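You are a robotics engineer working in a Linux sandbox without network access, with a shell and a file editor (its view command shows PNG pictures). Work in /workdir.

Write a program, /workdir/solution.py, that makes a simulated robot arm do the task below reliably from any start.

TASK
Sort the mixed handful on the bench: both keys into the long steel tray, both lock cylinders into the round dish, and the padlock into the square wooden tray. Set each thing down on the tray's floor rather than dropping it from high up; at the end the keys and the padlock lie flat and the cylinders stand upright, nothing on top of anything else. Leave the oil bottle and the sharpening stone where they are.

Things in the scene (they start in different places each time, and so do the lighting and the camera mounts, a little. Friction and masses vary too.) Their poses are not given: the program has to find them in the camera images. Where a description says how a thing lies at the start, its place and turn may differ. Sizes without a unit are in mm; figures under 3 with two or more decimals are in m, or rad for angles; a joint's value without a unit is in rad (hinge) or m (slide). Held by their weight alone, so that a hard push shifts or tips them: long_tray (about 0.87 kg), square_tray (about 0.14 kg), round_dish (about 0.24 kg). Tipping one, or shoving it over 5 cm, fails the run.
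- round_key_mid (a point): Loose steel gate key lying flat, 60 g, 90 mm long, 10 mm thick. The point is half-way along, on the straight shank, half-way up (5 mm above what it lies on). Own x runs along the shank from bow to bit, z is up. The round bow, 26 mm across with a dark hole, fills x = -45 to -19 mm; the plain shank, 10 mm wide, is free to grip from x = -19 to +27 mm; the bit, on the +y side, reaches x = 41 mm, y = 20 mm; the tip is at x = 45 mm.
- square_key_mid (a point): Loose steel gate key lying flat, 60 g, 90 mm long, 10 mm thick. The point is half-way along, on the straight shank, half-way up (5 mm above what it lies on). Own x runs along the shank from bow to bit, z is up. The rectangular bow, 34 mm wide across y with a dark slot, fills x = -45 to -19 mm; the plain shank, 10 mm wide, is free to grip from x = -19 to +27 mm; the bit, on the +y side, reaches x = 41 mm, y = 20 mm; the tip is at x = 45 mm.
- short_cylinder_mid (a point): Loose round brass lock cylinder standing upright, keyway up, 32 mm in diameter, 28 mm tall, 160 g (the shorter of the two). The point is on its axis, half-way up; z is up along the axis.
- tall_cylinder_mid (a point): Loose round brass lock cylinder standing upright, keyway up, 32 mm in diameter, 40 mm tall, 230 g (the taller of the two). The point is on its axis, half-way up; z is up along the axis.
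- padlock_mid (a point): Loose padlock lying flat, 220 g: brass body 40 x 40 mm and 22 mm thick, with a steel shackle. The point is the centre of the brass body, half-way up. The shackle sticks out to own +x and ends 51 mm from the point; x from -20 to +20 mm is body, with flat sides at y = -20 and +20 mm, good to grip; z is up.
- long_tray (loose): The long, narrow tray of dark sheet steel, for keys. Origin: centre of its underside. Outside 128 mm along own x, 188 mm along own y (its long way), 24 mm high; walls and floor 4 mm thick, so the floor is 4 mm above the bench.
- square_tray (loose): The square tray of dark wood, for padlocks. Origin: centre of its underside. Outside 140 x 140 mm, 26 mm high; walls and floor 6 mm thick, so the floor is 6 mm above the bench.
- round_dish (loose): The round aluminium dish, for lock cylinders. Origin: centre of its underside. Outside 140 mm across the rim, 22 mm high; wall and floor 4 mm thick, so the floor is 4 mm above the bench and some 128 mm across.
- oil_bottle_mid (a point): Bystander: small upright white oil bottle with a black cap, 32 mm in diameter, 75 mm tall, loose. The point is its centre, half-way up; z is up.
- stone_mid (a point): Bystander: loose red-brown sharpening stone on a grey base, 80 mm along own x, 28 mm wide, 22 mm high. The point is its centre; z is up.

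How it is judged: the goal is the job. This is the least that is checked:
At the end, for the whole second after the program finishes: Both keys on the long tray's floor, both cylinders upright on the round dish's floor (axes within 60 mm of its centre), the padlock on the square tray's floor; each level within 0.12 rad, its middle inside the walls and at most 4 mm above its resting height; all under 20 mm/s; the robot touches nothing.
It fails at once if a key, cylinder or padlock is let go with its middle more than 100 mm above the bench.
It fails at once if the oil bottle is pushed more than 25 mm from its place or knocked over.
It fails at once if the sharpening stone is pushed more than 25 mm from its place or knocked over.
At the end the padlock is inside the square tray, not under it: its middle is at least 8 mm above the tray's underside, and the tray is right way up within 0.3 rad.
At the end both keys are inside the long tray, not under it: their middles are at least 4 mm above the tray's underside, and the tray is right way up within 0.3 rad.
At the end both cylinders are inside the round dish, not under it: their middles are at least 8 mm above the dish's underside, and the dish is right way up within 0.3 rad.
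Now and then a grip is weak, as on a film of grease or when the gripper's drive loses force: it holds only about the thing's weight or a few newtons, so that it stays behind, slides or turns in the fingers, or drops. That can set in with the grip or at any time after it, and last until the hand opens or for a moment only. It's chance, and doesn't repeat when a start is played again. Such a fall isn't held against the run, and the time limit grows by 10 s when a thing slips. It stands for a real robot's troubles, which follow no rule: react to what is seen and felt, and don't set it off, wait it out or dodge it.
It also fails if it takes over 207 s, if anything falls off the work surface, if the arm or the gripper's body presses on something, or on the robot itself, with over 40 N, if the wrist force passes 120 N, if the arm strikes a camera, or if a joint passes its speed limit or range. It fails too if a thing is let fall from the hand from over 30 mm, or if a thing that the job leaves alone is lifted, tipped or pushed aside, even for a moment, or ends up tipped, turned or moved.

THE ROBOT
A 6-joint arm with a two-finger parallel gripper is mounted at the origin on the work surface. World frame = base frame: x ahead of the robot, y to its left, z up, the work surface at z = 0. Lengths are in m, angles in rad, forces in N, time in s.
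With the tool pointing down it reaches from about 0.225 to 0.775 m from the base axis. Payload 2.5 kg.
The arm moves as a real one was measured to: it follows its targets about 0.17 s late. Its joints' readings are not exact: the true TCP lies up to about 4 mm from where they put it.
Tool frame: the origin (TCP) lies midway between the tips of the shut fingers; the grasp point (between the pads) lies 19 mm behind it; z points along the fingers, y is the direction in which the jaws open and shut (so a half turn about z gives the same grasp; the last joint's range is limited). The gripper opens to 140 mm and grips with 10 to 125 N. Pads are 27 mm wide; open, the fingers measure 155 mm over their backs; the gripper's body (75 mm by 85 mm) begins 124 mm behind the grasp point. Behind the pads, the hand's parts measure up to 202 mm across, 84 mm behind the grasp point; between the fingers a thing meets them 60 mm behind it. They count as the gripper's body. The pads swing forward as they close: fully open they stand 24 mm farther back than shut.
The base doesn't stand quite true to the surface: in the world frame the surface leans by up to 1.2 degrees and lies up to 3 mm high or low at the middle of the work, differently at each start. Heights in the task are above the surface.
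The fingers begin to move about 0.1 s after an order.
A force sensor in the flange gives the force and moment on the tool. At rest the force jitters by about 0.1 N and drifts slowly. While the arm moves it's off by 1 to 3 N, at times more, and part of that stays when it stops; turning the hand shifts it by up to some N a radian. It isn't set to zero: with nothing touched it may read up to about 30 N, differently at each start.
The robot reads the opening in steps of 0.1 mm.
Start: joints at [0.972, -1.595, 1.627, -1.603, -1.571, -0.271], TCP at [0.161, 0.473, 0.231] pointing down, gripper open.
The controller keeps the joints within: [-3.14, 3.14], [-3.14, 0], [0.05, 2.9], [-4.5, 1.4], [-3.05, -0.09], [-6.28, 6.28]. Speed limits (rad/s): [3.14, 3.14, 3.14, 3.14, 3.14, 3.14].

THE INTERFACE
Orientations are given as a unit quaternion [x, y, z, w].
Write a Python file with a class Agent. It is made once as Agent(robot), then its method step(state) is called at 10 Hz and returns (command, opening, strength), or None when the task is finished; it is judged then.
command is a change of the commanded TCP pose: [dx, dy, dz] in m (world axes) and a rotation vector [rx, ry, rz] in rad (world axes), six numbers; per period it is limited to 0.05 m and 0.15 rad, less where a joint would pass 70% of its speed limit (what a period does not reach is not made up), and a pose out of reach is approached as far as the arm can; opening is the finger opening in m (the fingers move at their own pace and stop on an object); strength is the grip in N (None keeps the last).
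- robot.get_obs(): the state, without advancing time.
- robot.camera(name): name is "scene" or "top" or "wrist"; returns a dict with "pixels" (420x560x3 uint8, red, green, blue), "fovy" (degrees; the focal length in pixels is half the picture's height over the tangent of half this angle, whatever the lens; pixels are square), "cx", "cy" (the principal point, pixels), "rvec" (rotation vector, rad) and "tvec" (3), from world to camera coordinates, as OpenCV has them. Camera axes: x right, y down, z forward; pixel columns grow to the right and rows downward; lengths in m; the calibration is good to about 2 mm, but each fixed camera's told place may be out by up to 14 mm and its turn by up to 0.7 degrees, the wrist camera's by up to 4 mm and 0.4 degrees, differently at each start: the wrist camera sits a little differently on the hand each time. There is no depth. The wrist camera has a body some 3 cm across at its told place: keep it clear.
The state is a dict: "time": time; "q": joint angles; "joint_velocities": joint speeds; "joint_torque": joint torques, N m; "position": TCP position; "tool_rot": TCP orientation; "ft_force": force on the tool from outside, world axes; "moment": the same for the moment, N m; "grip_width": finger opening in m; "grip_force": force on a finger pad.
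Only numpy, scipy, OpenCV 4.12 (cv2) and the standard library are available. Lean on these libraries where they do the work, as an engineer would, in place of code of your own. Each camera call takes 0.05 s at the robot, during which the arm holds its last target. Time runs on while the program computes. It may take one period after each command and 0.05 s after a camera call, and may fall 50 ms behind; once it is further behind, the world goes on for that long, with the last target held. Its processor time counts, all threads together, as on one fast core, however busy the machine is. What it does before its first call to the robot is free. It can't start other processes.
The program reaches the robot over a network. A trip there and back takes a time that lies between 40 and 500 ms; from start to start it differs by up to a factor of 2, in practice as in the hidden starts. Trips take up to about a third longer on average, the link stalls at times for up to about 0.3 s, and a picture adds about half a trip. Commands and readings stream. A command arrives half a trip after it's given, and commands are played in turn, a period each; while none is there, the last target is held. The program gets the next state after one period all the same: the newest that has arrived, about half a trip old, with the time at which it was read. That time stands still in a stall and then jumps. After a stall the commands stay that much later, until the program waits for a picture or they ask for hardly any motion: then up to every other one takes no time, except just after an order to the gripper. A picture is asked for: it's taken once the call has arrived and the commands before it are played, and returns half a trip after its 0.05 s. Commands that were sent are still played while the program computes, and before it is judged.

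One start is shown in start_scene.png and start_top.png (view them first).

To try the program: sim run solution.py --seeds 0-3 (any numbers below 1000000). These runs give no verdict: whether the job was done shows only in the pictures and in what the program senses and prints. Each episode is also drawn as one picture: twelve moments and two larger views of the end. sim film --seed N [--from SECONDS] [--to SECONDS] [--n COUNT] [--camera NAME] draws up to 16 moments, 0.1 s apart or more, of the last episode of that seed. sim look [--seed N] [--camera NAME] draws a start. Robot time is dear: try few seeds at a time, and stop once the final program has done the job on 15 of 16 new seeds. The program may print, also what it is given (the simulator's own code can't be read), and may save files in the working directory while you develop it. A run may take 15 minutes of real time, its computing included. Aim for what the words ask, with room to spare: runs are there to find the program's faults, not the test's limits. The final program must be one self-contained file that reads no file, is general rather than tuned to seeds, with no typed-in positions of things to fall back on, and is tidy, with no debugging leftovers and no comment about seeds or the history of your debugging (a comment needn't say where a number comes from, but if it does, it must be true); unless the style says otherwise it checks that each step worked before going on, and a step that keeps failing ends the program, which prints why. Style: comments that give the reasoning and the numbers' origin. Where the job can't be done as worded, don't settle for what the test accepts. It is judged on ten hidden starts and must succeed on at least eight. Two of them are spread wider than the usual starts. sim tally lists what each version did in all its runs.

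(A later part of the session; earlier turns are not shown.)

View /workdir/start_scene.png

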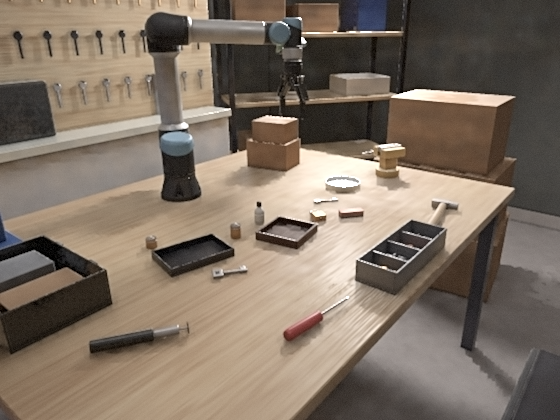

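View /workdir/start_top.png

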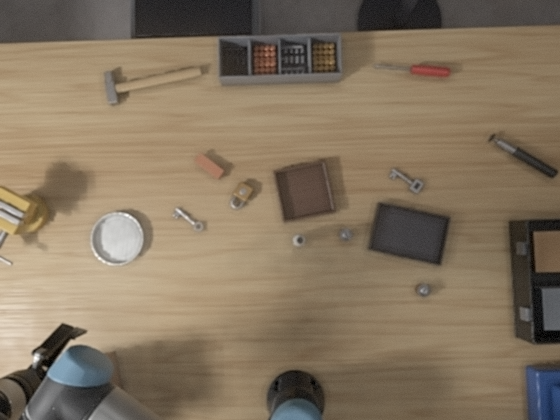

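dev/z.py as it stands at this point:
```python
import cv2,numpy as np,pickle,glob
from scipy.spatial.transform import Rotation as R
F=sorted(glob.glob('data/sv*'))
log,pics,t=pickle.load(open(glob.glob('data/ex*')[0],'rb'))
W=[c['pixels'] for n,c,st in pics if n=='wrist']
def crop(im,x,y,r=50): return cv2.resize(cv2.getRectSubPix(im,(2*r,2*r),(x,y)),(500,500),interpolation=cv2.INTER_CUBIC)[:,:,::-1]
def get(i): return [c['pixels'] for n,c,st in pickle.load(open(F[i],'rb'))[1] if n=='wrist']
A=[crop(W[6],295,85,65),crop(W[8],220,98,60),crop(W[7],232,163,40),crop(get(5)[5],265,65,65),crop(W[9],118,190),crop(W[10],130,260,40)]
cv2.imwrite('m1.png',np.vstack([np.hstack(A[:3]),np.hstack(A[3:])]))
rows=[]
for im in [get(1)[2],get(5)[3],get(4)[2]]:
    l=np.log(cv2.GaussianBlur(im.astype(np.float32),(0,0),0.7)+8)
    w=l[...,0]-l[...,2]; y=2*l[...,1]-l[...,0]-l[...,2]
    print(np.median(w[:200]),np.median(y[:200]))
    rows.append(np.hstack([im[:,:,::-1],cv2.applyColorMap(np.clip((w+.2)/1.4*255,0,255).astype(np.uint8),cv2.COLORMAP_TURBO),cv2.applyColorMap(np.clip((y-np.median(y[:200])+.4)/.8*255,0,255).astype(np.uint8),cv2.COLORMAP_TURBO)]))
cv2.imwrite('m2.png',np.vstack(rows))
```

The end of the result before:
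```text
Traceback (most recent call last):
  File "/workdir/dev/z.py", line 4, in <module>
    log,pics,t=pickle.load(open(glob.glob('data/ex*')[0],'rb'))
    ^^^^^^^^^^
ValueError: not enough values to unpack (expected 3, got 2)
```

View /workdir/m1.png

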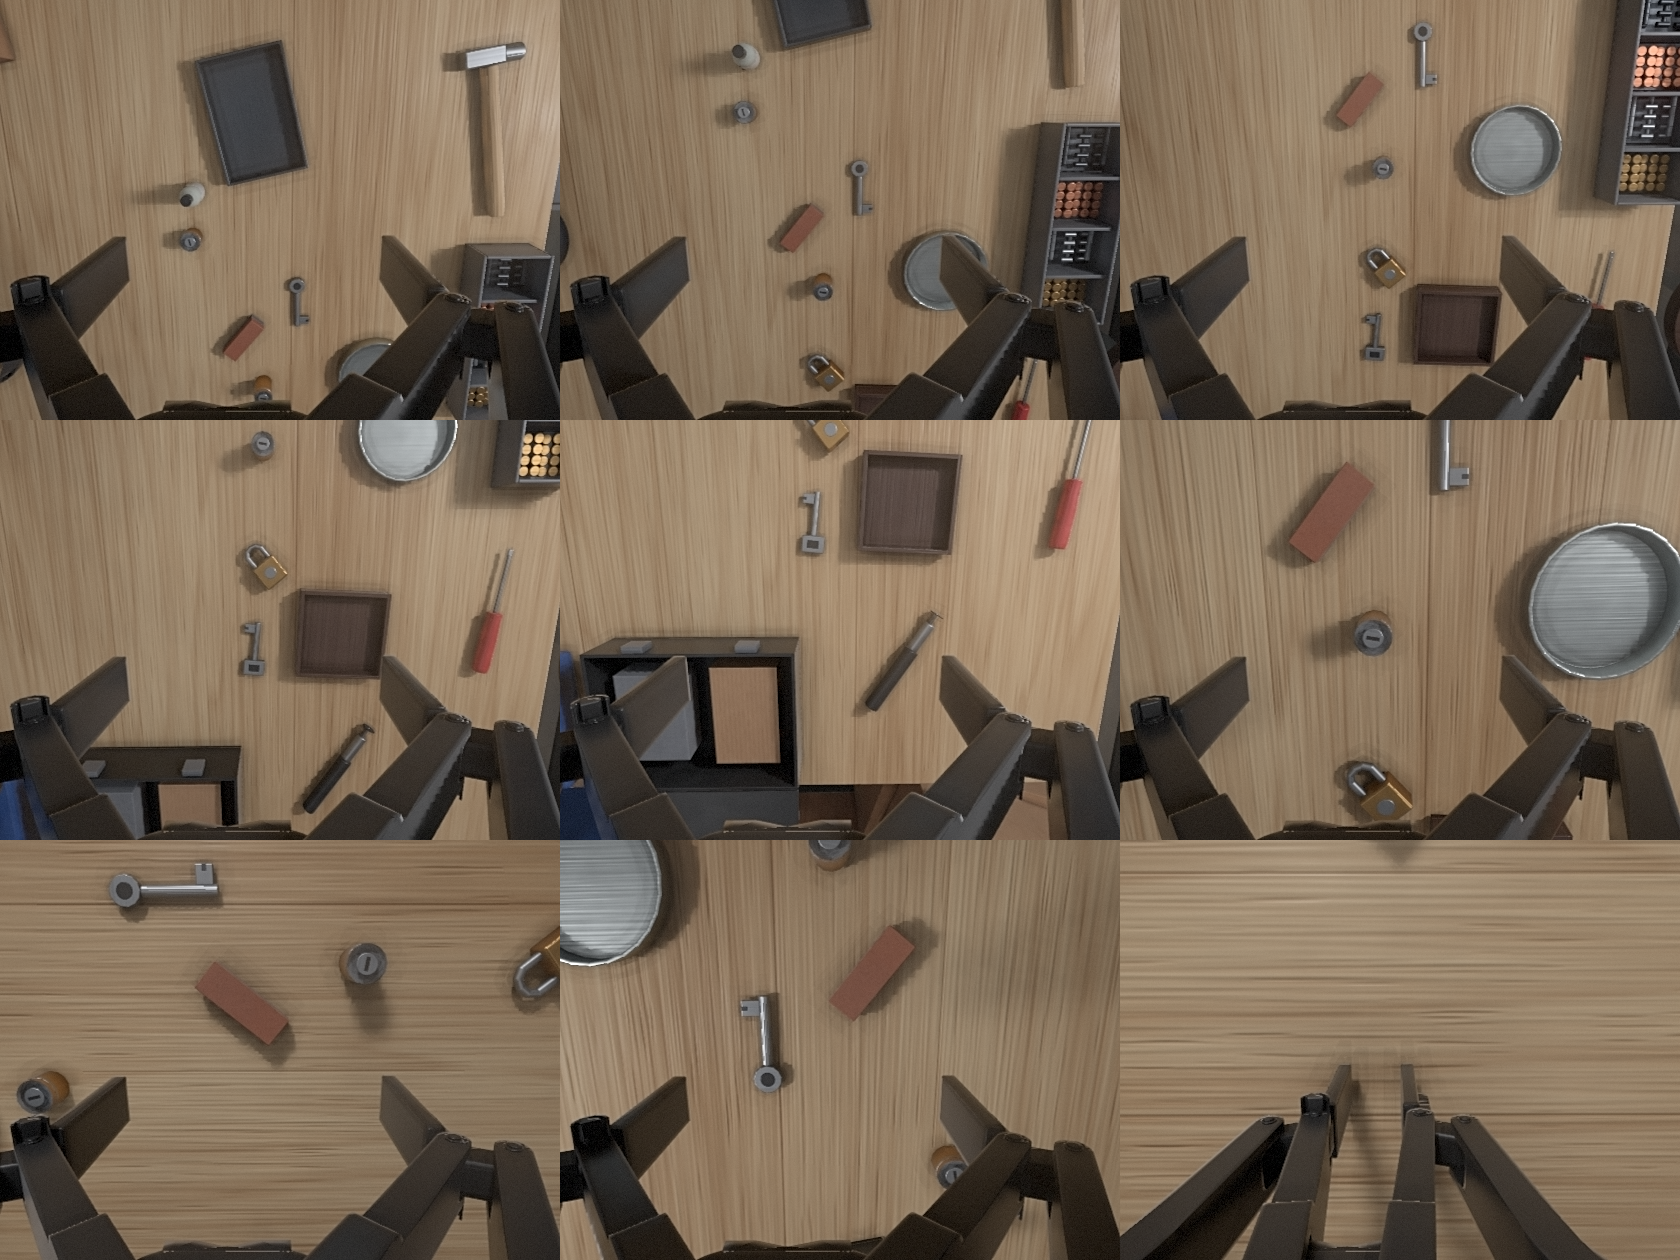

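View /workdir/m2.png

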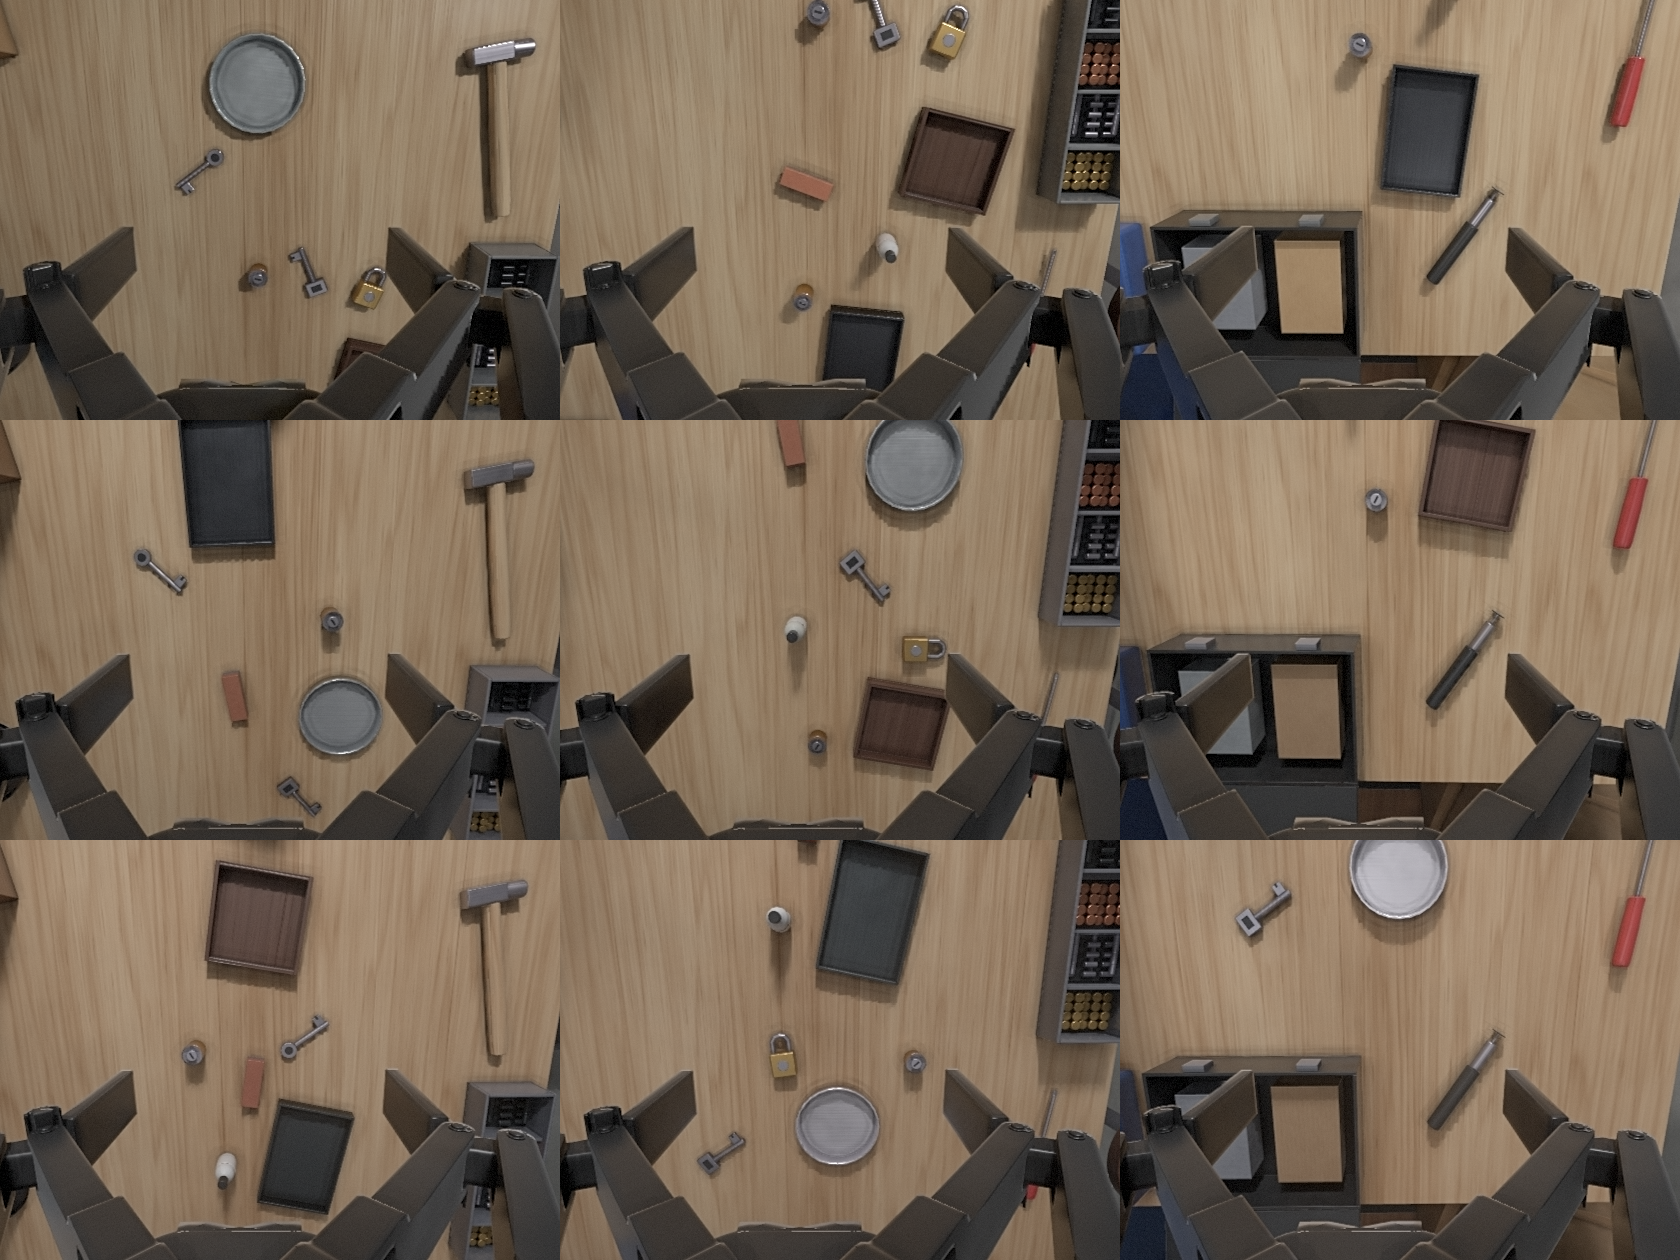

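```bash
cd /workdir; sed -i "s/^log,pics,t=pickle/log,pics=pickle/" dev/z.py; python3 dev/z.py
```

View /workdir/m1.png

View /workdir/m2.png

```text
0.3539977 0.05379176
0.33634877 0.02179432
0.34689784 0.030894518
```

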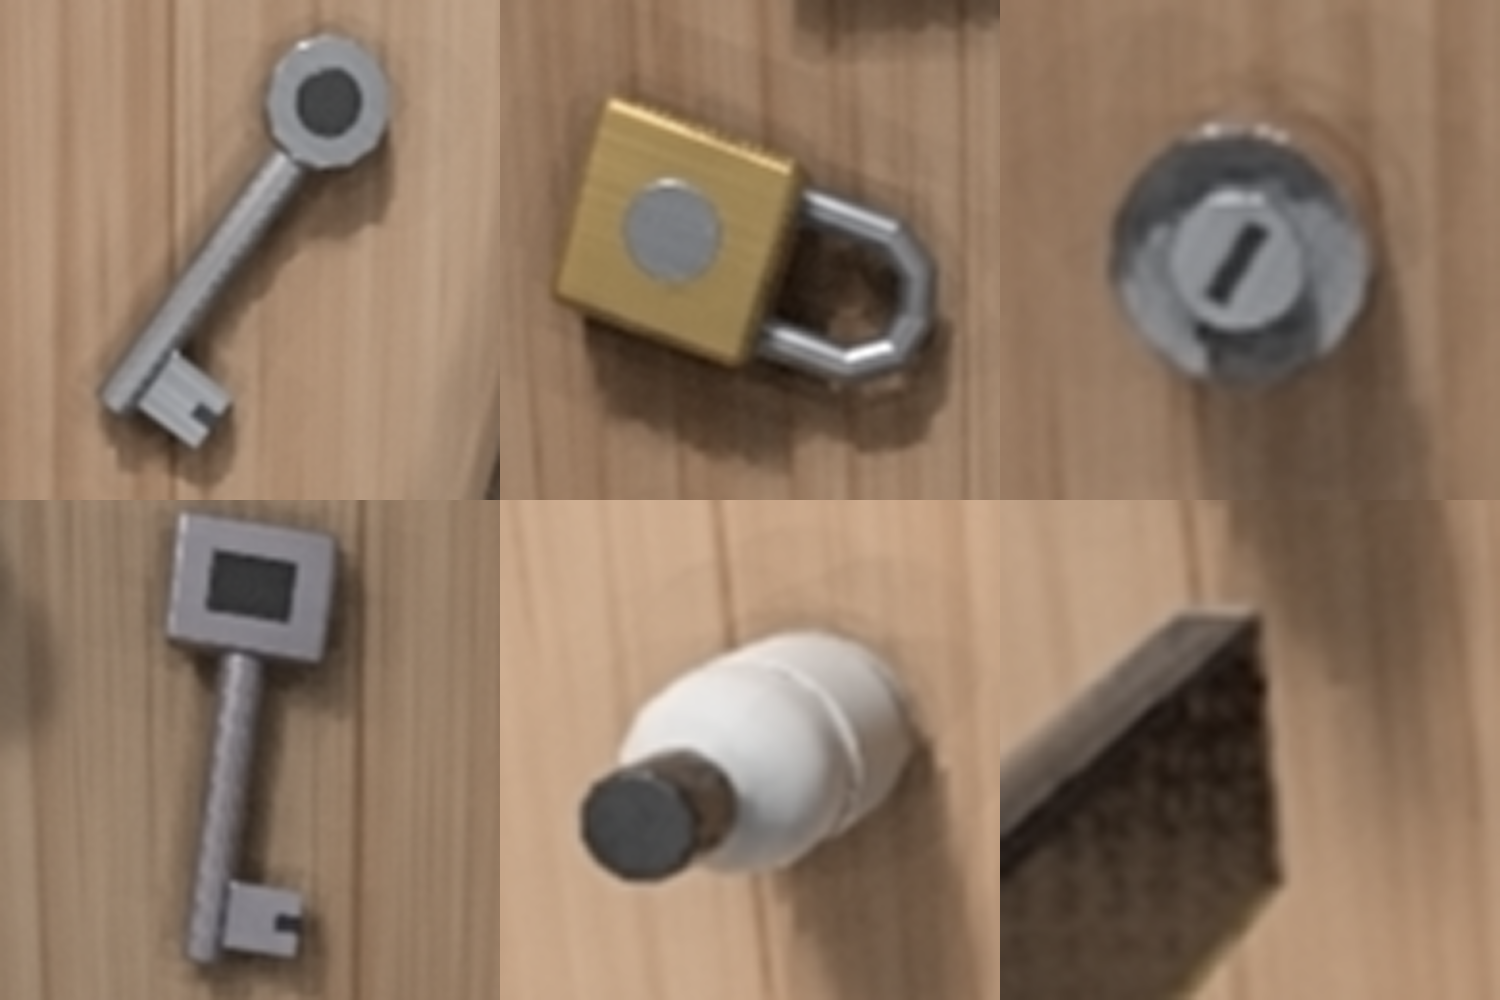

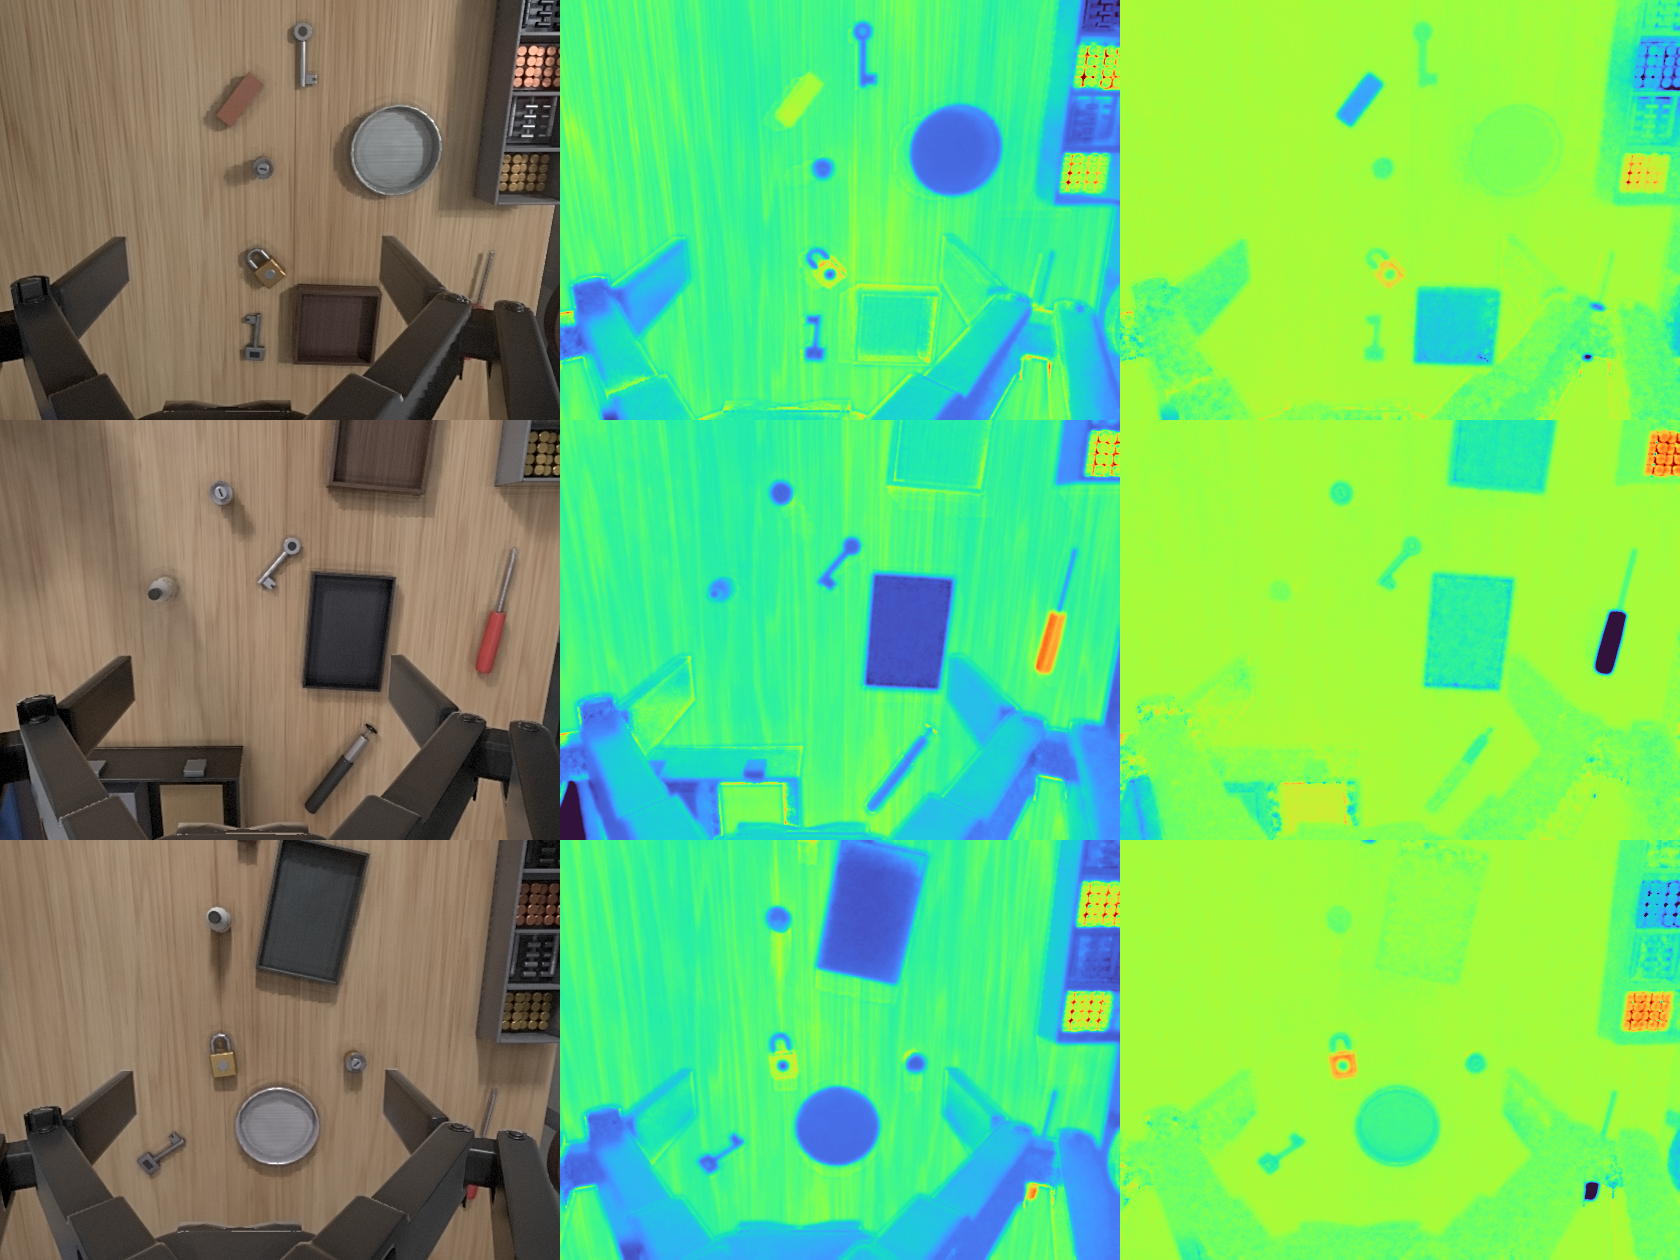

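```bash
cd /workdir; cat > dev/vision.py <<'E'
from dataclasses import dataclass

import cv2
import numpy as np
from scipy import ndimage, optimize, sparse
from scipy.spatial.transform import Rotation

cv2.setNumThreads(1)  # processor time counts over all threads, so more of them gain nothing
MM = 1e-3


# ---------------------------------------------------------------- shapes

def turn(points, yaw):
    """Turn 2D points about the origin; yaw may be an array that broadcasts."""
    x, y = np.moveaxis(np.asarray(points, float), -1, 0)
    c, s = np.cos(yaw), np.sin(yaw)
    return np.stack([c * x - s * y, s * x + c * y], -1)


def wrap(angle, period=2 * np.pi):
    return (angle + period / 2) % period - period / 2


def rect(x0, x1, y0, y1):
    return np.array([[x0, y0], [x1, y0], [x1, y1], [x0, y1]]) * MM


def disc(x, radius):
    return ([x, 0] + turn([radius, 0], np.arange(32) * np.pi / 16)) * MM


def trace(polygon, step):
    """Evenly spaced points along a closed polygon, and its direction at each."""
    points, angles = [], []
    for a, b in zip(polygon, np.roll(polygon, -1, 0)):
        n = max(1, round(np.linalg.norm(b - a) / step))
        points.append(a + np.outer((np.arange(n) + 0.5) / n, b - a))
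        angles.append(np.full(n, np.arctan2(*(b - a)[::-1])))
    return np.concatenate(points), np.concatenate(angles)


class Shape:
    """A thing as seen from above, in its own frame.

    paint:  [(colour channel, polygons)], where it differs in colour from what is around it
    lines:  polygons along which the picture has edges
    face:   height of those outlines above what the thing lies on
    box:    footprint (x0, x1, y0, y1) in mm, with corners rounded by `corner`
    period: the turn after which it looks the same (0 if round)
    """

    def __init__(self, kind, paint, lines, face, box, corner=0, period=2 * np.pi):
        self.kind, self.paint, self.period = kind, paint, period
        self.face, self.corner = face * MM, corner * MM
        corners = rect(*box)
        self.middle, self.half = corners.mean(0), (corners[2] - corners[0]) / 2
        self.radius = self.half[0] if period == 0 else np.linalg.norm(corners, axis=1).max()
        self.rim = disc(0, box[1]) if period == 0 else trace(corners, 4 * MM)[0]
        traced = [trace(line, 1.5 * MM) for line in lines]
        self.points, self.angles = (np.concatenate(part) for part in zip(*traced))

    def distance(self, points):
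        """Signed distance of points in the own frame from the footprint."""
        d = np.abs(points - self.middle) - self.half + self.corner
        return np.linalg.norm(np.maximum(d, 0), axis=-1) + np.minimum(d.max(-1), 0) - self.corner


def key_shape(kind, bow, hole, side):
    """side is +1 for a key as it lies at the start and -1 for one that has turned over."""
    solid = [p * [1, side] for p in (bow, rect(-19, 45, -4.7, 4.7), rect(27, 41, 5, 20))]
    half = np.abs(bow[:, 1]).max() / MM
    return Shape(kind, [("grey", solid)], solid + [hole], 8, (-45, 45, *sorted((-half * side, 20 * side))))


def plain_shape(kind, colour, outline, face, corner, period):
    x, y = outline.max(0) / MM
    return Shape(kind, [(colour, [outline])], [outline], face, (-x, x, -y, y), corner, period)


# Outer sizes are the task's. The small features (holes, the padlock's badge and shackle, the
# cylinder's plug, the bottle's cap) were read off magnified wrist pictures.
SHACKLE = np.array([[20, -16], [41, -16], [48, -10], [51, 0], [48, 10], [41, 16], [20, 16],
                    [20, 9], [39, 9], [44, 0], [39, -9], [20, -9]]) * MM
SHAPES = {
    "long tray": [plain_shape("long tray", "grey", rect(-64, 64, -94, 94), 24, 0, np.pi)],
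    "round dish": [plain_shape("round dish", "grey", disc(0, 70), 22, 70, 0)],
    "square tray": [plain_shape("square tray", "red", rect(-70, 70, -70, 70), 26, 0, np.pi / 2)],
    "stone": [plain_shape("stone", "red", rect(-40, 40, -14, 14), 22, 0, np.pi)],
    "padlock": [Shape("padlock", [("brass", [rect(-20, 20, -20, 20)]), ("grey", [SHACKLE, disc(0, 9)])],
                      [rect(-20, 20, -20, 20), disc(0, 9), SHACKLE], 20, (-20, 51, -20, 20))],
    "square key": [key_shape("square key", rect(-45, -19, -17, 17), rect(-38.5, -25.5, -9, 9), side)
                   for side in (1, -1)],
    "round key": [key_shape("round key", disc(-32, 13), disc(-32, 7), side) for side in (1, -1)],
    "bottle": [Shape("bottle", [("dark", [disc(0, 9)]), ("grey", [disc(0, 14)])], [disc(0, 9)],
                     75, (-16, 16, -16, 16), 16, 0)],
    # One model, half-way between the two heights, serves both cylinders: seen from straight
    # above and gripped at the foot they need not be told apart.
    "cylinder": [Shape("cylinder", [("grey", [disc(0, 16)])], [disc(0, 16), disc(0, 8.5)],
                       34, (-16, 16, -16, 16), 16, 0)],
}


@dataclass(eq=False)
class Thing:
    shape: Shape
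    xy: np.ndarray
    yaw: float
    score: float = 0.0
    base: float = 0.0  # height of its underside as its apparent size gives it

    @property
    def kind(self):
        return self.shape.kind

    def distance(self, points):
        return self.shape.distance(turn(points - self.xy, -self.yaw))

    def place(self, points):
        return self.xy + turn(points, self.yaw)


# ---------------------------------------------------------------- vision

class View:
    """One wrist picture, split into colour channels that shadows do not change."""

    def __init__(self, shot):
        self.rotation = Rotation.from_rotvec(shot["rvec"]).as_matrix()
        self.tvec = np.array(shot["tvec"], float)
        focal = shot["pixels"].shape[0] / 2 / np.tan(np.radians(shot["fovy"]) / 2)
        self.K = np.array([[focal, 0, shot["cx"]], [0, focal, shot["cy"]], [0, 0, 1]])
        # Ratios of colours are kept by a shadow; +8 stops dark pixels' noise from blowing up.
        r, g, b = cv2.split(np.log(cv2.GaussianBlur(shot["pixels"].astype(np.float32), (0, 0), 0.6) + 8))
        self.light, self.warm, self.yellow = (r + 2 * g + b) / 4, r - b, 2 * g - r - b
        self.clear = np.ones_like(r)

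    @property
    def eye(self):
        return -self.rotation.T @ self.tvec

    def project(self, in_camera):
        p = in_camera @ self.K.T
        return p[..., :2] / p[..., 2:]

    def prepare(self, mount):
        """Apply the mount's correction, blank out the open fingers and grade the colours."""
        self.tvec = self.tvec + mount.shift
        cv2.fillPoly(self.clear, [mount.hand], 0)
        # The bench is what most of the warm-coloured pixels show; everything is graded against it.
        wood = (self.clear > 0) & (self.warm > 0.15)
        warm, yellow, light = (np.median(c[wood][::7]) for c in (self.warm, self.yellow, self.light))
        grey = np.clip((0.8 - self.warm / warm) / 0.5, 0, 1)
        tint = self.yellow - yellow
        self.channels = {
            "grey": grey,
            "red": np.clip(-tint / 0.06 - 0.5, 0, 1) * (1 - grey) * (tint > -0.55),
            "brass": np.clip(np.maximum(tint / 0.06, (self.warm - warm) / 0.12) - 0.5, 0, 1) * (tint > -0.06),
            "dark": np.clip((light - self.light) / 0.7, -0.5, 1.2),
            "light": self.light, "warm": self.warm, "clear": self.clear,
        }
        return self


class Patch:
    """A square of a view, redrawn to scale on a level plane: columns along x, rows along y."""

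    def __init__(self, view, centre, half, z, pitch):
        self.view, self.z, self.pitch = view, z, pitch
        n = int(np.ceil(half / pitch))
        self.size, self.origin = 2 * n + 1, np.asarray(centre) - n * pitch
        to_world = np.array([[pitch, 0, self.origin[0]], [0, pitch, self.origin[1]], [0, 0, z]])
        to_camera = view.rotation @ to_world
        to_camera[:, 2] += view.tvec
        self.H = view.K @ to_camera
        self.clear = self.channel("clear", cv2.BORDER_CONSTANT) > 0.99

    def channel(self, name, border=cv2.BORDER_REPLICATE):
        return cv2.warpPerspective(self.view.channels[name], self.H, (self.size, self.size),
                                   flags=cv2.INTER_LINEAR | cv2.WARP_INVERSE_MAP, borderMode=border)

    def grid(self):
        steps = np.arange(self.size) * self.pitch
        return self.origin + np.stack(np.meshgrid(steps, steps), -1)


def edge_field(channels, knee):
    """Edges as (cos, sin) of twice their direction, so that it does not matter which side is the
    brighter, times a strength that saturates above `knee`, so that glints do not outvote the rest."""
    xx = yy = xy = 0
    for c in channels:
        gx, gy = (cv2.Scharr(c, cv2.CV_32F, *d, scale=1 / 32) for d in ((1, 0), (0, 1)))
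        xx, yy, xy = xx + gx * gx, yy + gy * gy, xy + gx * gy
    size = np.sqrt(xx + yy) + 1e-6
    return np.dstack([yy - xx, -2 * xy]) / (size * (size + knee))[..., None]


def sample(image, pixels):
    return np.stack([ndimage.map_coordinates(image[..., i], pixels.T[::-1], order=1) for i in (0, 1)], -1)


def agreement(field, pixels, angles):
    """How well edges at `pixels` that run at `angles` are borne out: 1 at best, 0 by chance."""
    found = sample(field, pixels)
    return np.mean(found[:, 0] * np.cos(2 * angles) + found[:, 1] * np.sin(2 * angles))
E
cat >> dev/vision.py <<'E'


class Mount:
    """Where the wrist camera really sits, from where the open fingers show in its pictures.

    Its told place may be out by 4 mm and 0.4 degrees. A shift that puts the pads' outline where
    it is seen cancels both at the depth of the fingertips, which is where the work is done."""

    def __init__(self, views, state):
        view = views[-1]
        to_camera = view.rotation @ Rotation.from_quat(state["tool_rot"]).as_matrix()
        tcp = view.rotation @ state["position"] + view.tvec
        # The silhouette of a fully open pad (27 mm wide, 7.5 mm thick, 24 mm back), tool frame.
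        outline = np.array([[13.5, 77.5, -49], [13.5, 77.5, -24], [13.5, 70, -24],
                            [-13.5, 70, -24], [-13.5, 70, -49]]) * MM
        pads = np.stack([outline * [1, side, 1] for side in (-1, 1)]) @ to_camera.T + tcp
        along = np.linspace(0.1, 0.9, 12)[:, None, None, None]
        points = (pads[:, :-1] + along * np.diff(pads, axis=1)).reshape(-1, 3)
        runs = np.diff(view.project(pads), axis=1)
        angles = np.tile(np.arctan2(runs[..., 1], runs[..., 0]).ravel(), len(along))
        # The fingers stay put from picture to picture while the background averages out.
        light = np.mean([np.minimum(v.light, np.median(v.light)) for v in views], 0)
        field = edge_field([light], 0.15)

        def misfit(shift):
            return -agreement(field, view.project(points + shift * MM), angles)

        steps = np.arange(-6, 6.1, 0.75)
        start = min((np.array([x, y, z]) for x in steps for y in steps for z in (-3, 0, 3)), key=misfit)
        best = simplex(misfit, start, [0.5, 0.5, 1.0])
        self.shift, self.score = best.x * MM, -best.fun
        # The hand's outline in pixels from each pad's tip, read off a picture, with a margin.
        left, right = view.project(pads[:, 2] + self.shift)
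        self.hand = np.vstack([
            left + [[-200, 20], [-75, 30], [-15, -8], [8, -8], [12, 48], [-35, 95], [5, 135], [30, 145]],
            right + [[-70, 145], [-40, 132], [20, 95], [-10, 48], [-8, -8], [15, -8], [75, 45], [250, 50]],
            [[700, 500], [-100, 500]]]).astype(np.int32)


def simplex(cost, start, steps):
    first = np.vstack([start, start + np.diag(steps)])
    return optimize.minimize(cost, start, method="Nelder-Mead",
                             options={"initial_simplex": first, "xatol": 0.05, "fatol": 1e-3})


def stencil(polygons, yaw, pitch, n):
    """Weights that give the mean over the polygons less the mean over a band around them."""
    fine = 3
    mask = np.zeros((fine * (2 * n + 1),) * 2, np.uint8)
    for polygon in polygons:
        pixels = (turn(polygon, yaw) / pitch + n) * fine + (fine - 1) / 2
        cv2.fillPoly(mask, [np.round(pixels * 16).astype(np.int32)], 1, shift=4)
    band = (cv2.distanceTransform(1 - mask, cv2.DIST_L2, 3) < BAND / pitch * fine) & (mask == 0)
    weights = (mask / mask.sum() - band / band.sum()).astype(np.float32)
    return cv2.resize(weights, (2 * n + 1,) * 2, interpolation=cv2.INTER_AREA) * fine ** 2


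def candidates(view, shape, centre, reach, base, pitch, count, others=(), recolour=None):
    """The `count` best distinct poses within `reach` of `centre`, by colour and coarse edges."""
    patch = Patch(view, centre, reach + shape.radius + BAND, base + shape.face, pitch)
    n = int(np.ceil((shape.radius + BAND) / pitch))
    colours = [colour_map(patch, name, recolour) for name, _ in shape.paint]
    field = edge_field([patch.channel("light"), patch.channel("warm")], KNEE) * patch.clear[..., None]
    field = cv2.GaussianBlur(field, (0, 0), 0.8)
    # Steps of turn that move the outermost point by three cells at most.
    yaws = np.linspace(0, shape.period, max(1, int(shape.period * shape.radius / (3 * pitch))), endpoint=False)
    maps = []
    for yaw in yaws:
        lines = np.zeros((2 * n + 1, 2 * n + 1, 2), np.float32)
        col, row = np.round(turn(shape.points, yaw) / pitch + n).astype(int).T
        np.add.at(lines, (row, col), turn([1 / len(col), 0], 2 * (shape.angles + yaw)))
        score = cv2.matchTemplate(field, lines, cv2.TM_CCORR)
        for colour, (_, polygons) in zip(colours, shape.paint):
            score += cv2.matchTemplate(colour, stencil(polygons, yaw, pitch, n), cv2.TM_CCORR) / len(colours)
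        maps.append(score / 2)
    best, which = np.max(maps, 0), np.argmax(maps, 0)
    grid = patch.grid()[n:-n, n:-n]
    best[np.linalg.norm(grid, axis=-1) > FARTHEST] = -1
    for other in others:
        best[other.distance(grid) < 6 * MM] = -1
    found = []
    for _ in range(count):
        at = np.unravel_index(best.argmax(), best.shape)
        found.append(Thing(shape, grid[at], yaws[which[at]], best[at], base))
        best[np.linalg.norm(grid - grid[at], axis=-1) < shape.half.min()] = -1
    return [thing for thing in found if thing.score > 0.1]


def colour_map(patch, name, recolour):
    """A colour channel, blank where hidden. Grey on grey shows by brightness, times `recolour`."""
    values = patch.channel("dark") * recolour if name == "grey" and recolour else patch.channel(name)
    return values * patch.clear


def refine(view, guess, recolour=None, sized=False):
    """Fit a thing's edges to a fraction of a pixel and score the result (1 at best).
    With `sized` the apparent size is fitted too, which gives the height."""
    shape = guess.shape
    patch = Patch(view, guess.xy, shape.radius + BAND + 12 * MM, guess.base + shape.face, MM)
    channels = [patch.channel("light"), patch.channel("warm")]
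    field = edge_field(channels, KNEE) * patch.clear[..., None]
    middle = (guess.xy - patch.origin) / MM

    def unpack(p):  # all in mm of movement of the outermost point
        return (p[:2], guess.yaw + p[2] * MM / shape.radius * (shape.period > 0),
                1 + p[3] * MM / shape.radius * sized)

    def misfit(p, field):
        shift, yaw, scale = unpack(p)
        return -agreement(field, middle + shift + turn(shape.points, yaw) * scale / MM, shape.angles + yaw)

    sharp = edge_field(channels, 3 * KNEE) * patch.clear[..., None]
    p = np.zeros(4)
    for image, step in ((cv2.GaussianBlur(sharp, (0, 0), 1.5), 1.5), (sharp, 0.5)):
        p = simplex(lambda q: misfit(q, image) + 1e-4 * q @ q, p, [step] * 4).x
    shift, yaw, scale = unpack(p)
    n = int(np.ceil((shape.radius + BAND) / MM))
    colour = np.mean([
        np.sum(cv2.getRectSubPix(colour_map(patch, name, recolour), (2 * n + 1,) * 2, tuple(middle + shift))
               * stencil([q * scale for q in polygons], yaw, MM, n)) for name, polygons in shape.paint])
    eye = view.eye
    seen = eye + (np.r_[guess.xy + shift * MM, patch.z] - eye) / scale
    thing = Thing(shape, seen[:2], yaw, (min(colour, 1) - misfit(p, field)) / 2, seen[2] - shape.face)
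    thing.parts = (colour, -misfit(p, field))
    return thing


BAND = 7 * MM
KNEE = 0.03
FARTHEST = 0.80


def survey(views):
    """Find everything in the survey pictures. Large things go first and bar their ground to the
    small ones, so that a key's bow, say, is not taken for a cylinder."""
    things = []
    for kind, count in (("long tray", 1), ("round dish", 1), ("square tray", 1), ("stone", 1), ("padlock", 1),
                        ("square key", 1), ("round key", 1), ("bottle", 1), ("cylinder", 2)):
        shape = SHAPES[kind][0]
        pitch = 4 * MM if shape.radius > 0.06 else 2.5 * MM
        guesses = [(guess, view) for view in views
                   for guess in candidates(view, shape, view.eye[:2] - [0, 0.07], 0.26, 0, pitch, count + 1, things)]
        guesses.sort(key=lambda pair: -pair[0].score)
        fits = sorted((refine(view, guess) for guess, view in guesses[:4 + 2 * count]), key=lambda t: -t.score)
        for _ in range(count):
            things.append(fits[0])
            fits = [t for t in fits if things[-1].distance(t.xy) > 10 * MM]
        print('   ', kind, [(round(t.score,2),np.round(t.parts,2).tolist()) for t in things[-count:]], 'next', [round(t.score,2) for t in fits[:1]])
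    return things
E
cat > dev/tv.py <<'E'
import sys,glob,pickle,time
sys.path.insert(0,'dev')
from vision import *
np.set_printoptions(precision=2,suppress=True)
def draw(im,v,t):
    P=np.c_[t.place(t.shape.points),np.full(len(t.shape.points),t.base+t.shape.face)]
    for u in v.project(P@v.rotation.T+v.tvec):
        if 0<=u[0]<559 and 0<=u[1]<419: im[int(round(u[1])),int(round(u[0]))]=(0,255,0)
rows=[]
for f in sorted(glob.glob('data/sv*')):
    log,pics,tt=pickle.load(open(f,'rb'))
    W=[(c,st) for n,c,st in pics if n=='wrist']
    t0=time.time()
    V=[View(c) for c,st in W]
    m=Mount(V[:5],W[5][1]) if 0 else Mount(V[:6],W[5][1])
    print(f,m.shift*1e3,m.score,time.time()-t0)
    for v in V: v.prepare(m)
    T=survey(V[:5]); print(time.time()-t0)
    for t in T:
        o=[]
        for v in V[5:8]:
            if np.linalg.norm(v.eye[:2]-t.xy)>0.25: continue
            c=candidates(v,t.shape,t.xy,0.02,0,0.0015,1)
            if c:
                r=refine(v,c[0])
                if r.score>0.6: o.append((r.xy-t.xy)*1e3)
        if o: print('      ',t.kind,*o)
    ims=[]
    for i in (0,2,3):
        im=W[i][0]['pixels'][:,:,::-1].copy()
        for t in T: draw(im,V[i],t)
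        cv2.polylines(im,[m.hand],True,(0,0,255)); ims.append(im)
    rows.append(np.hstack(ims))
cv2.imwrite('m1.png',np.vstack(rows[:3]))
E
python3 dev/tv.py
```

View /workdir/m1.png

```text
data/sv_17992211056.pkl [ 1.11  3.81 -1.49] 0.3351844135843738 0.3483700752258301
    long tray [(np.float64(0.78), [0.86, 0.69])] next [np.float64(0.42)]
    round dish [(np.float64(0.84), [0.95, 0.74])] next [np.float64(0.22)]
    square tray [(np.float64(0.77), [0.86, 0.68])] next [np.float64(0.25)]
    stone [(np.float64(0.6), [0.68, 0.52])] next []
    padlock [(np.float64(0.62), [0.66, 0.58])] next [np.float64(0.23)]
    square key [(np.float64(0.69), [0.79, 0.59])] next [np.float64(0.5)]
    round key [(np.float64(0.62), [0.71, 0.52])] next [np.float64(0.33)]
    bottle [(np.float64(0.68), [0.64, 0.73])] next [np.float64(0.5)]
    cylinder [(np.float64(0.77), [0.85, 0.69]), (np.float64(0.75), [0.83, 0.67])] next [np.float64(0.36)]
15.212511777877808
       stone [-1.91 -1.88]
       round key [-3.16  0.41] [-4.16 -0.41] [-5.62  0.21]
       cylinder [0.63 1.91] [-0.26  2.63]
       cylinder [-2.04  7.06] [-3.46  5.42]
data/sv_17992211131.pkl [-2.6   2.6  -3.04] 0.3685441820929629 0.2294619083404541
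    long tray [(np.float64(0.79), [0.87, 0.7])] next [np.float64(0.36)]
    round dish [(np.float64(0.8), [0.92, 0.67])] next [np.float64(0.24)]
    square tray [(np.float64(0.66), [0.71, 0.6])] next [np.float64(0.38)]
    stone [(np.float64(0.63), [0.74, 0.53])] next [np.float64(0.34)]
    padlock [(np.float64(0.55), [0.54, 0.56])] next [np.float64(0.24)]
    square key [(np.float64(0.69), [0.84, 0.55])] next [np.float64(0.53)]
    round key [(np.float64(0.7), [0.8, 0.61])] next [np.float64(0.34)]
    bottle [(np.float64(0.68), [0.59, 0.78])] next [np.float64(0.52)]
    cylinder [(np.float64(0.75), [0.82, 0.68]), (np.float64(0.73), [0.8, 0.65])] next [np.float64(0.52)]
13.76512598991394
       round dish [ 0.22 -0.8 ]
       stone [-0.5  -0.72] [-1.25  0.06] [-0.98  0.96]
       round key [-0.51 -0.17] [-0.54  0.63]
       cylinder [-1.51 -1.68] [-2.34 -0.71]
data/sv_17992212032_740.pkl [ 1.21 -2.4  -2.02] 0.369446861534193 0.17448687553405762
    long tray [(np.float64(0.82), [0.91, 0.73])] next [np.float64(0.41)]
    round dish [(np.float64(0.81), [0.87, 0.75])] next [np.float64(0.22)]
    square tray [(np.float64(0.72), [0.8, 0.65])] next [np.float64(0.2)]
    stone [(np.float64(0.63), [0.69, 0.56])] next []
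    padlock [(np.float64(0.55), [0.53, 0.57])] next [np.float64(0.26)]
    square key [(np.float64(0.67), [0.77, 0.57])] next [np.float64(0.51)]
    round key [(np.float64(0.67), [0.78, 0.57])] next [np.float64(0.39)]
    bottle [(np.float64(0.76), [0.73, 0.8])] next [np.float64(0.46)]
    cylinder [(np.float64(0.76), [0.85, 0.67]), (np.float64(0.73), [0.87, 0.59])] next [np.float64(0.38)]
12.347270488739014
       stone [-0.46  2.63] [-1.89  2.6 ]
       square key [ 1.71 -0.42]
       cylinder [-1.92 -2.58] [-2.54 -1.51]
data/sv_17992212042_654.pkl [-0.34  1.48 -3.29] 0.37965043983185937 0.15443968772888184
    long tray [(np.float64(0.68), [0.69, 0.67])] next [np.float64(0.39)]
    round dish [(np.float64(0.8), [0.91, 0.7])] next [np.float64(0.21)]
    square tray [(np.float64(0.76), [0.86, 0.67])] next [np.float64(0.2)]
    stone [(np.float64(0.61), [0.68, 0.54])] next []
    padlock [(np.float64(0.56), [0.58, 0.54])] next [np.float64(0.25)]
    square key [(np.float64(0.68), [0.81, 0.55])] next [np.float64(0.49)]
    round key [(np.float64(0.63), [0.7, 0.55])] next [np.float64(0.36)]
    bottle [(np.float64(0.71), [0.68, 0.74])] next [np.float64(0.54)]
    cylinder [(np.float64(0.78), [0.85, 0.71]), (np.float64(0.78), [0.82, 0.74])] next [np.float64(0.46)]
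14.559528827667236
       round dish [ 0.83 -0.84]
       stone [ 3.6  -2.16] [ 2.75 -1.89]
       square key [-0.14 -0.31] [-1.01 -0.84]
data/sv_17992212060_252.pkl [-0.17 -0.36  1.14] 0.3513608158431872 0.24589109420776367
    long tray [(np.float64(0.82), [0.88, 0.76])] next [np.float64(0.38)]
    round dish [(np.float64(0.86), [0.89, 0.82])] next [np.float64(0.21)]
    square tray [(np.float64(0.78), [0.84, 0.72])] next [np.float64(0.27)]
    stone [(np.float64(0.59), [0.67, 0.51])] next [np.float64(0.32)]
    padlock [(np.float64(0.6), [0.57, 0.62])] next [np.float64(0.25)]
    square key [(np.float64(0.71), [0.83, 0.59])] next [np.float64(0.52)]
    round key [(np.float64(0.71), [0.81, 0.62])] next [np.float64(0.33)]
    bottle [(np.float64(0.76), [0.71, 0.81])] next [np.float64(0.45)]
    cylinder [(np.float64(0.79), [0.85, 0.72]), (np.float64(0.78), [0.85, 0.71])] next [np.float64(0.36)]
13.878631830215454
       long tray [0.28 1.42]
       stone [-0.18 -4.2 ] [-0.25  1.55]
       bottle [ 0.1  -0.44] [ 0.08 -1.07] [-1.4  -0.43]
data/sv_17992212066_274.pkl [ 0.57  2.04 -3.32] 0.36297244275212953 0.30902862548828125
    long tray [(np.float64(0.84), [0.92, 0.75])] next [np.float64(0.39)]
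    round dish [(np.float64(0.83), [0.87, 0.79])] next [np.float64(0.22)]
    square tray [(np.float64(0.75), [0.86, 0.64])] next [np.float64(0.27)]
    stone [(np.float64(0.58), [0.63, 0.53])] next [np.float64(0.33)]
    padlock [(np.float64(0.59), [0.63, 0.56])] next [np.float64(0.3)]
    square key [(np.float64(0.72), [0.86, 0.57])] next [np.float64(0.52)]
    round key [(np.float64(0.68), [0.74, 0.63])] next [np.float64(0.36)]
    bottle [(np.float64(0.64), [0.57, 0.72])] next [np.float64(0.55)]
    cylinder [(np.float64(0.78), [0.87, 0.7]), (np.float64(0.78), [0.87, 0.69])] next [np.float64(0.41)]
14.148402214050293
       square tray [-1.17  0.07]
       square key [0.03 0.08] [-0.98 -0.51] [-1.96 -0.31]
       cylinder [-2.14 -4.69] [-2.59 -4.87]
       cylinder [-0.53 -1.48] [-1.69 -1.04]
data/sv_17992212313_345.pkl [-0.84  1.57 -2.61] 0.3597576788484267 0.14465904235839844
    long tray [(np.float64(0.83), [0.93, 0.73])] next [np.float64(0.3)]
    round dish [(np.float64(0.82), [0.86, 0.78])] next [np.float64(0.21)]
    square tray [(np.float64(0.77), [0.78, 0.75])] next [np.float64(0.24)]
    stone [(np.float64(0.6), [0.62, 0.58])] next []
    padlock [(np.float64(0.59), [0.6, 0.59])] next [np.float64(0.24)]
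    square key [(np.float64(0.71), [0.84, 0.58])] next [np.float64(0.54)]
    round key [(np.float64(0.71), [0.83, 0.59])] next [np.float64(0.38)]
    bottle [(np.float64(0.8), [0.82, 0.78])] next [np.float64(0.54)]
    cylinder [(np.float64(0.74), [0.86, 0.62]), (np.float64(0.72), [0.83, 0.6])] next [np.float64(0.41)]
13.7187659740448
       round dish [-0.78  0.34]
       stone [-1.4   0.42] [-1.53  1.27]
       square key [-0.97  1.32] [-2.66  2.01]
       bottle [-0.67  0.43] [-1.42  0.57] [-1.82  0.9 ]
       cylinder [0.52 6.36]
data/sv_17992212375_141.pkl [-1.12  2.06 -3.01] 0.383250360410865 0.15395712852478027
    long tray [(np.float64(0.84), [0.9, 0.78])] next [np.float64(0.39)]
    round dish [(np.float64(0.84), [0.94, 0.74])] next [np.float64(0.2)]
    square tray [(np.float64(0.7), [0.73, 0.67])] next [np.float64(0.28)]
    stone [(np.float64(0.64), [0.72, 0.56])] next [np.float64(0.35)]
    padlock [(np.float64(0.63), [0.67, 0.58])] next [np.float64(0.26)]
    square key [(np.float64(0.69), [0.84, 0.54])] next [np.float64(0.55)]
    round key [(np.float64(0.71), [0.83, 0.59])] next [np.float64(0.36)]
    bottle [(np.float64(0.8), [0.78, 0.82])] next [np.float64(0.56)]
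    cylinder [(np.float64(0.8), [0.86, 0.75]), (np.float64(0.77), [0.86, 0.69])] next [np.float64(0.36)]
14.479387044906616
       long tray [-6.45 -0.61]
       bottle [-1.4   0.09] [-2.78 -0.79] [-3.91  0.57]
       cylinder [-2.92 -2.83] [-4.31 -1.13]
```

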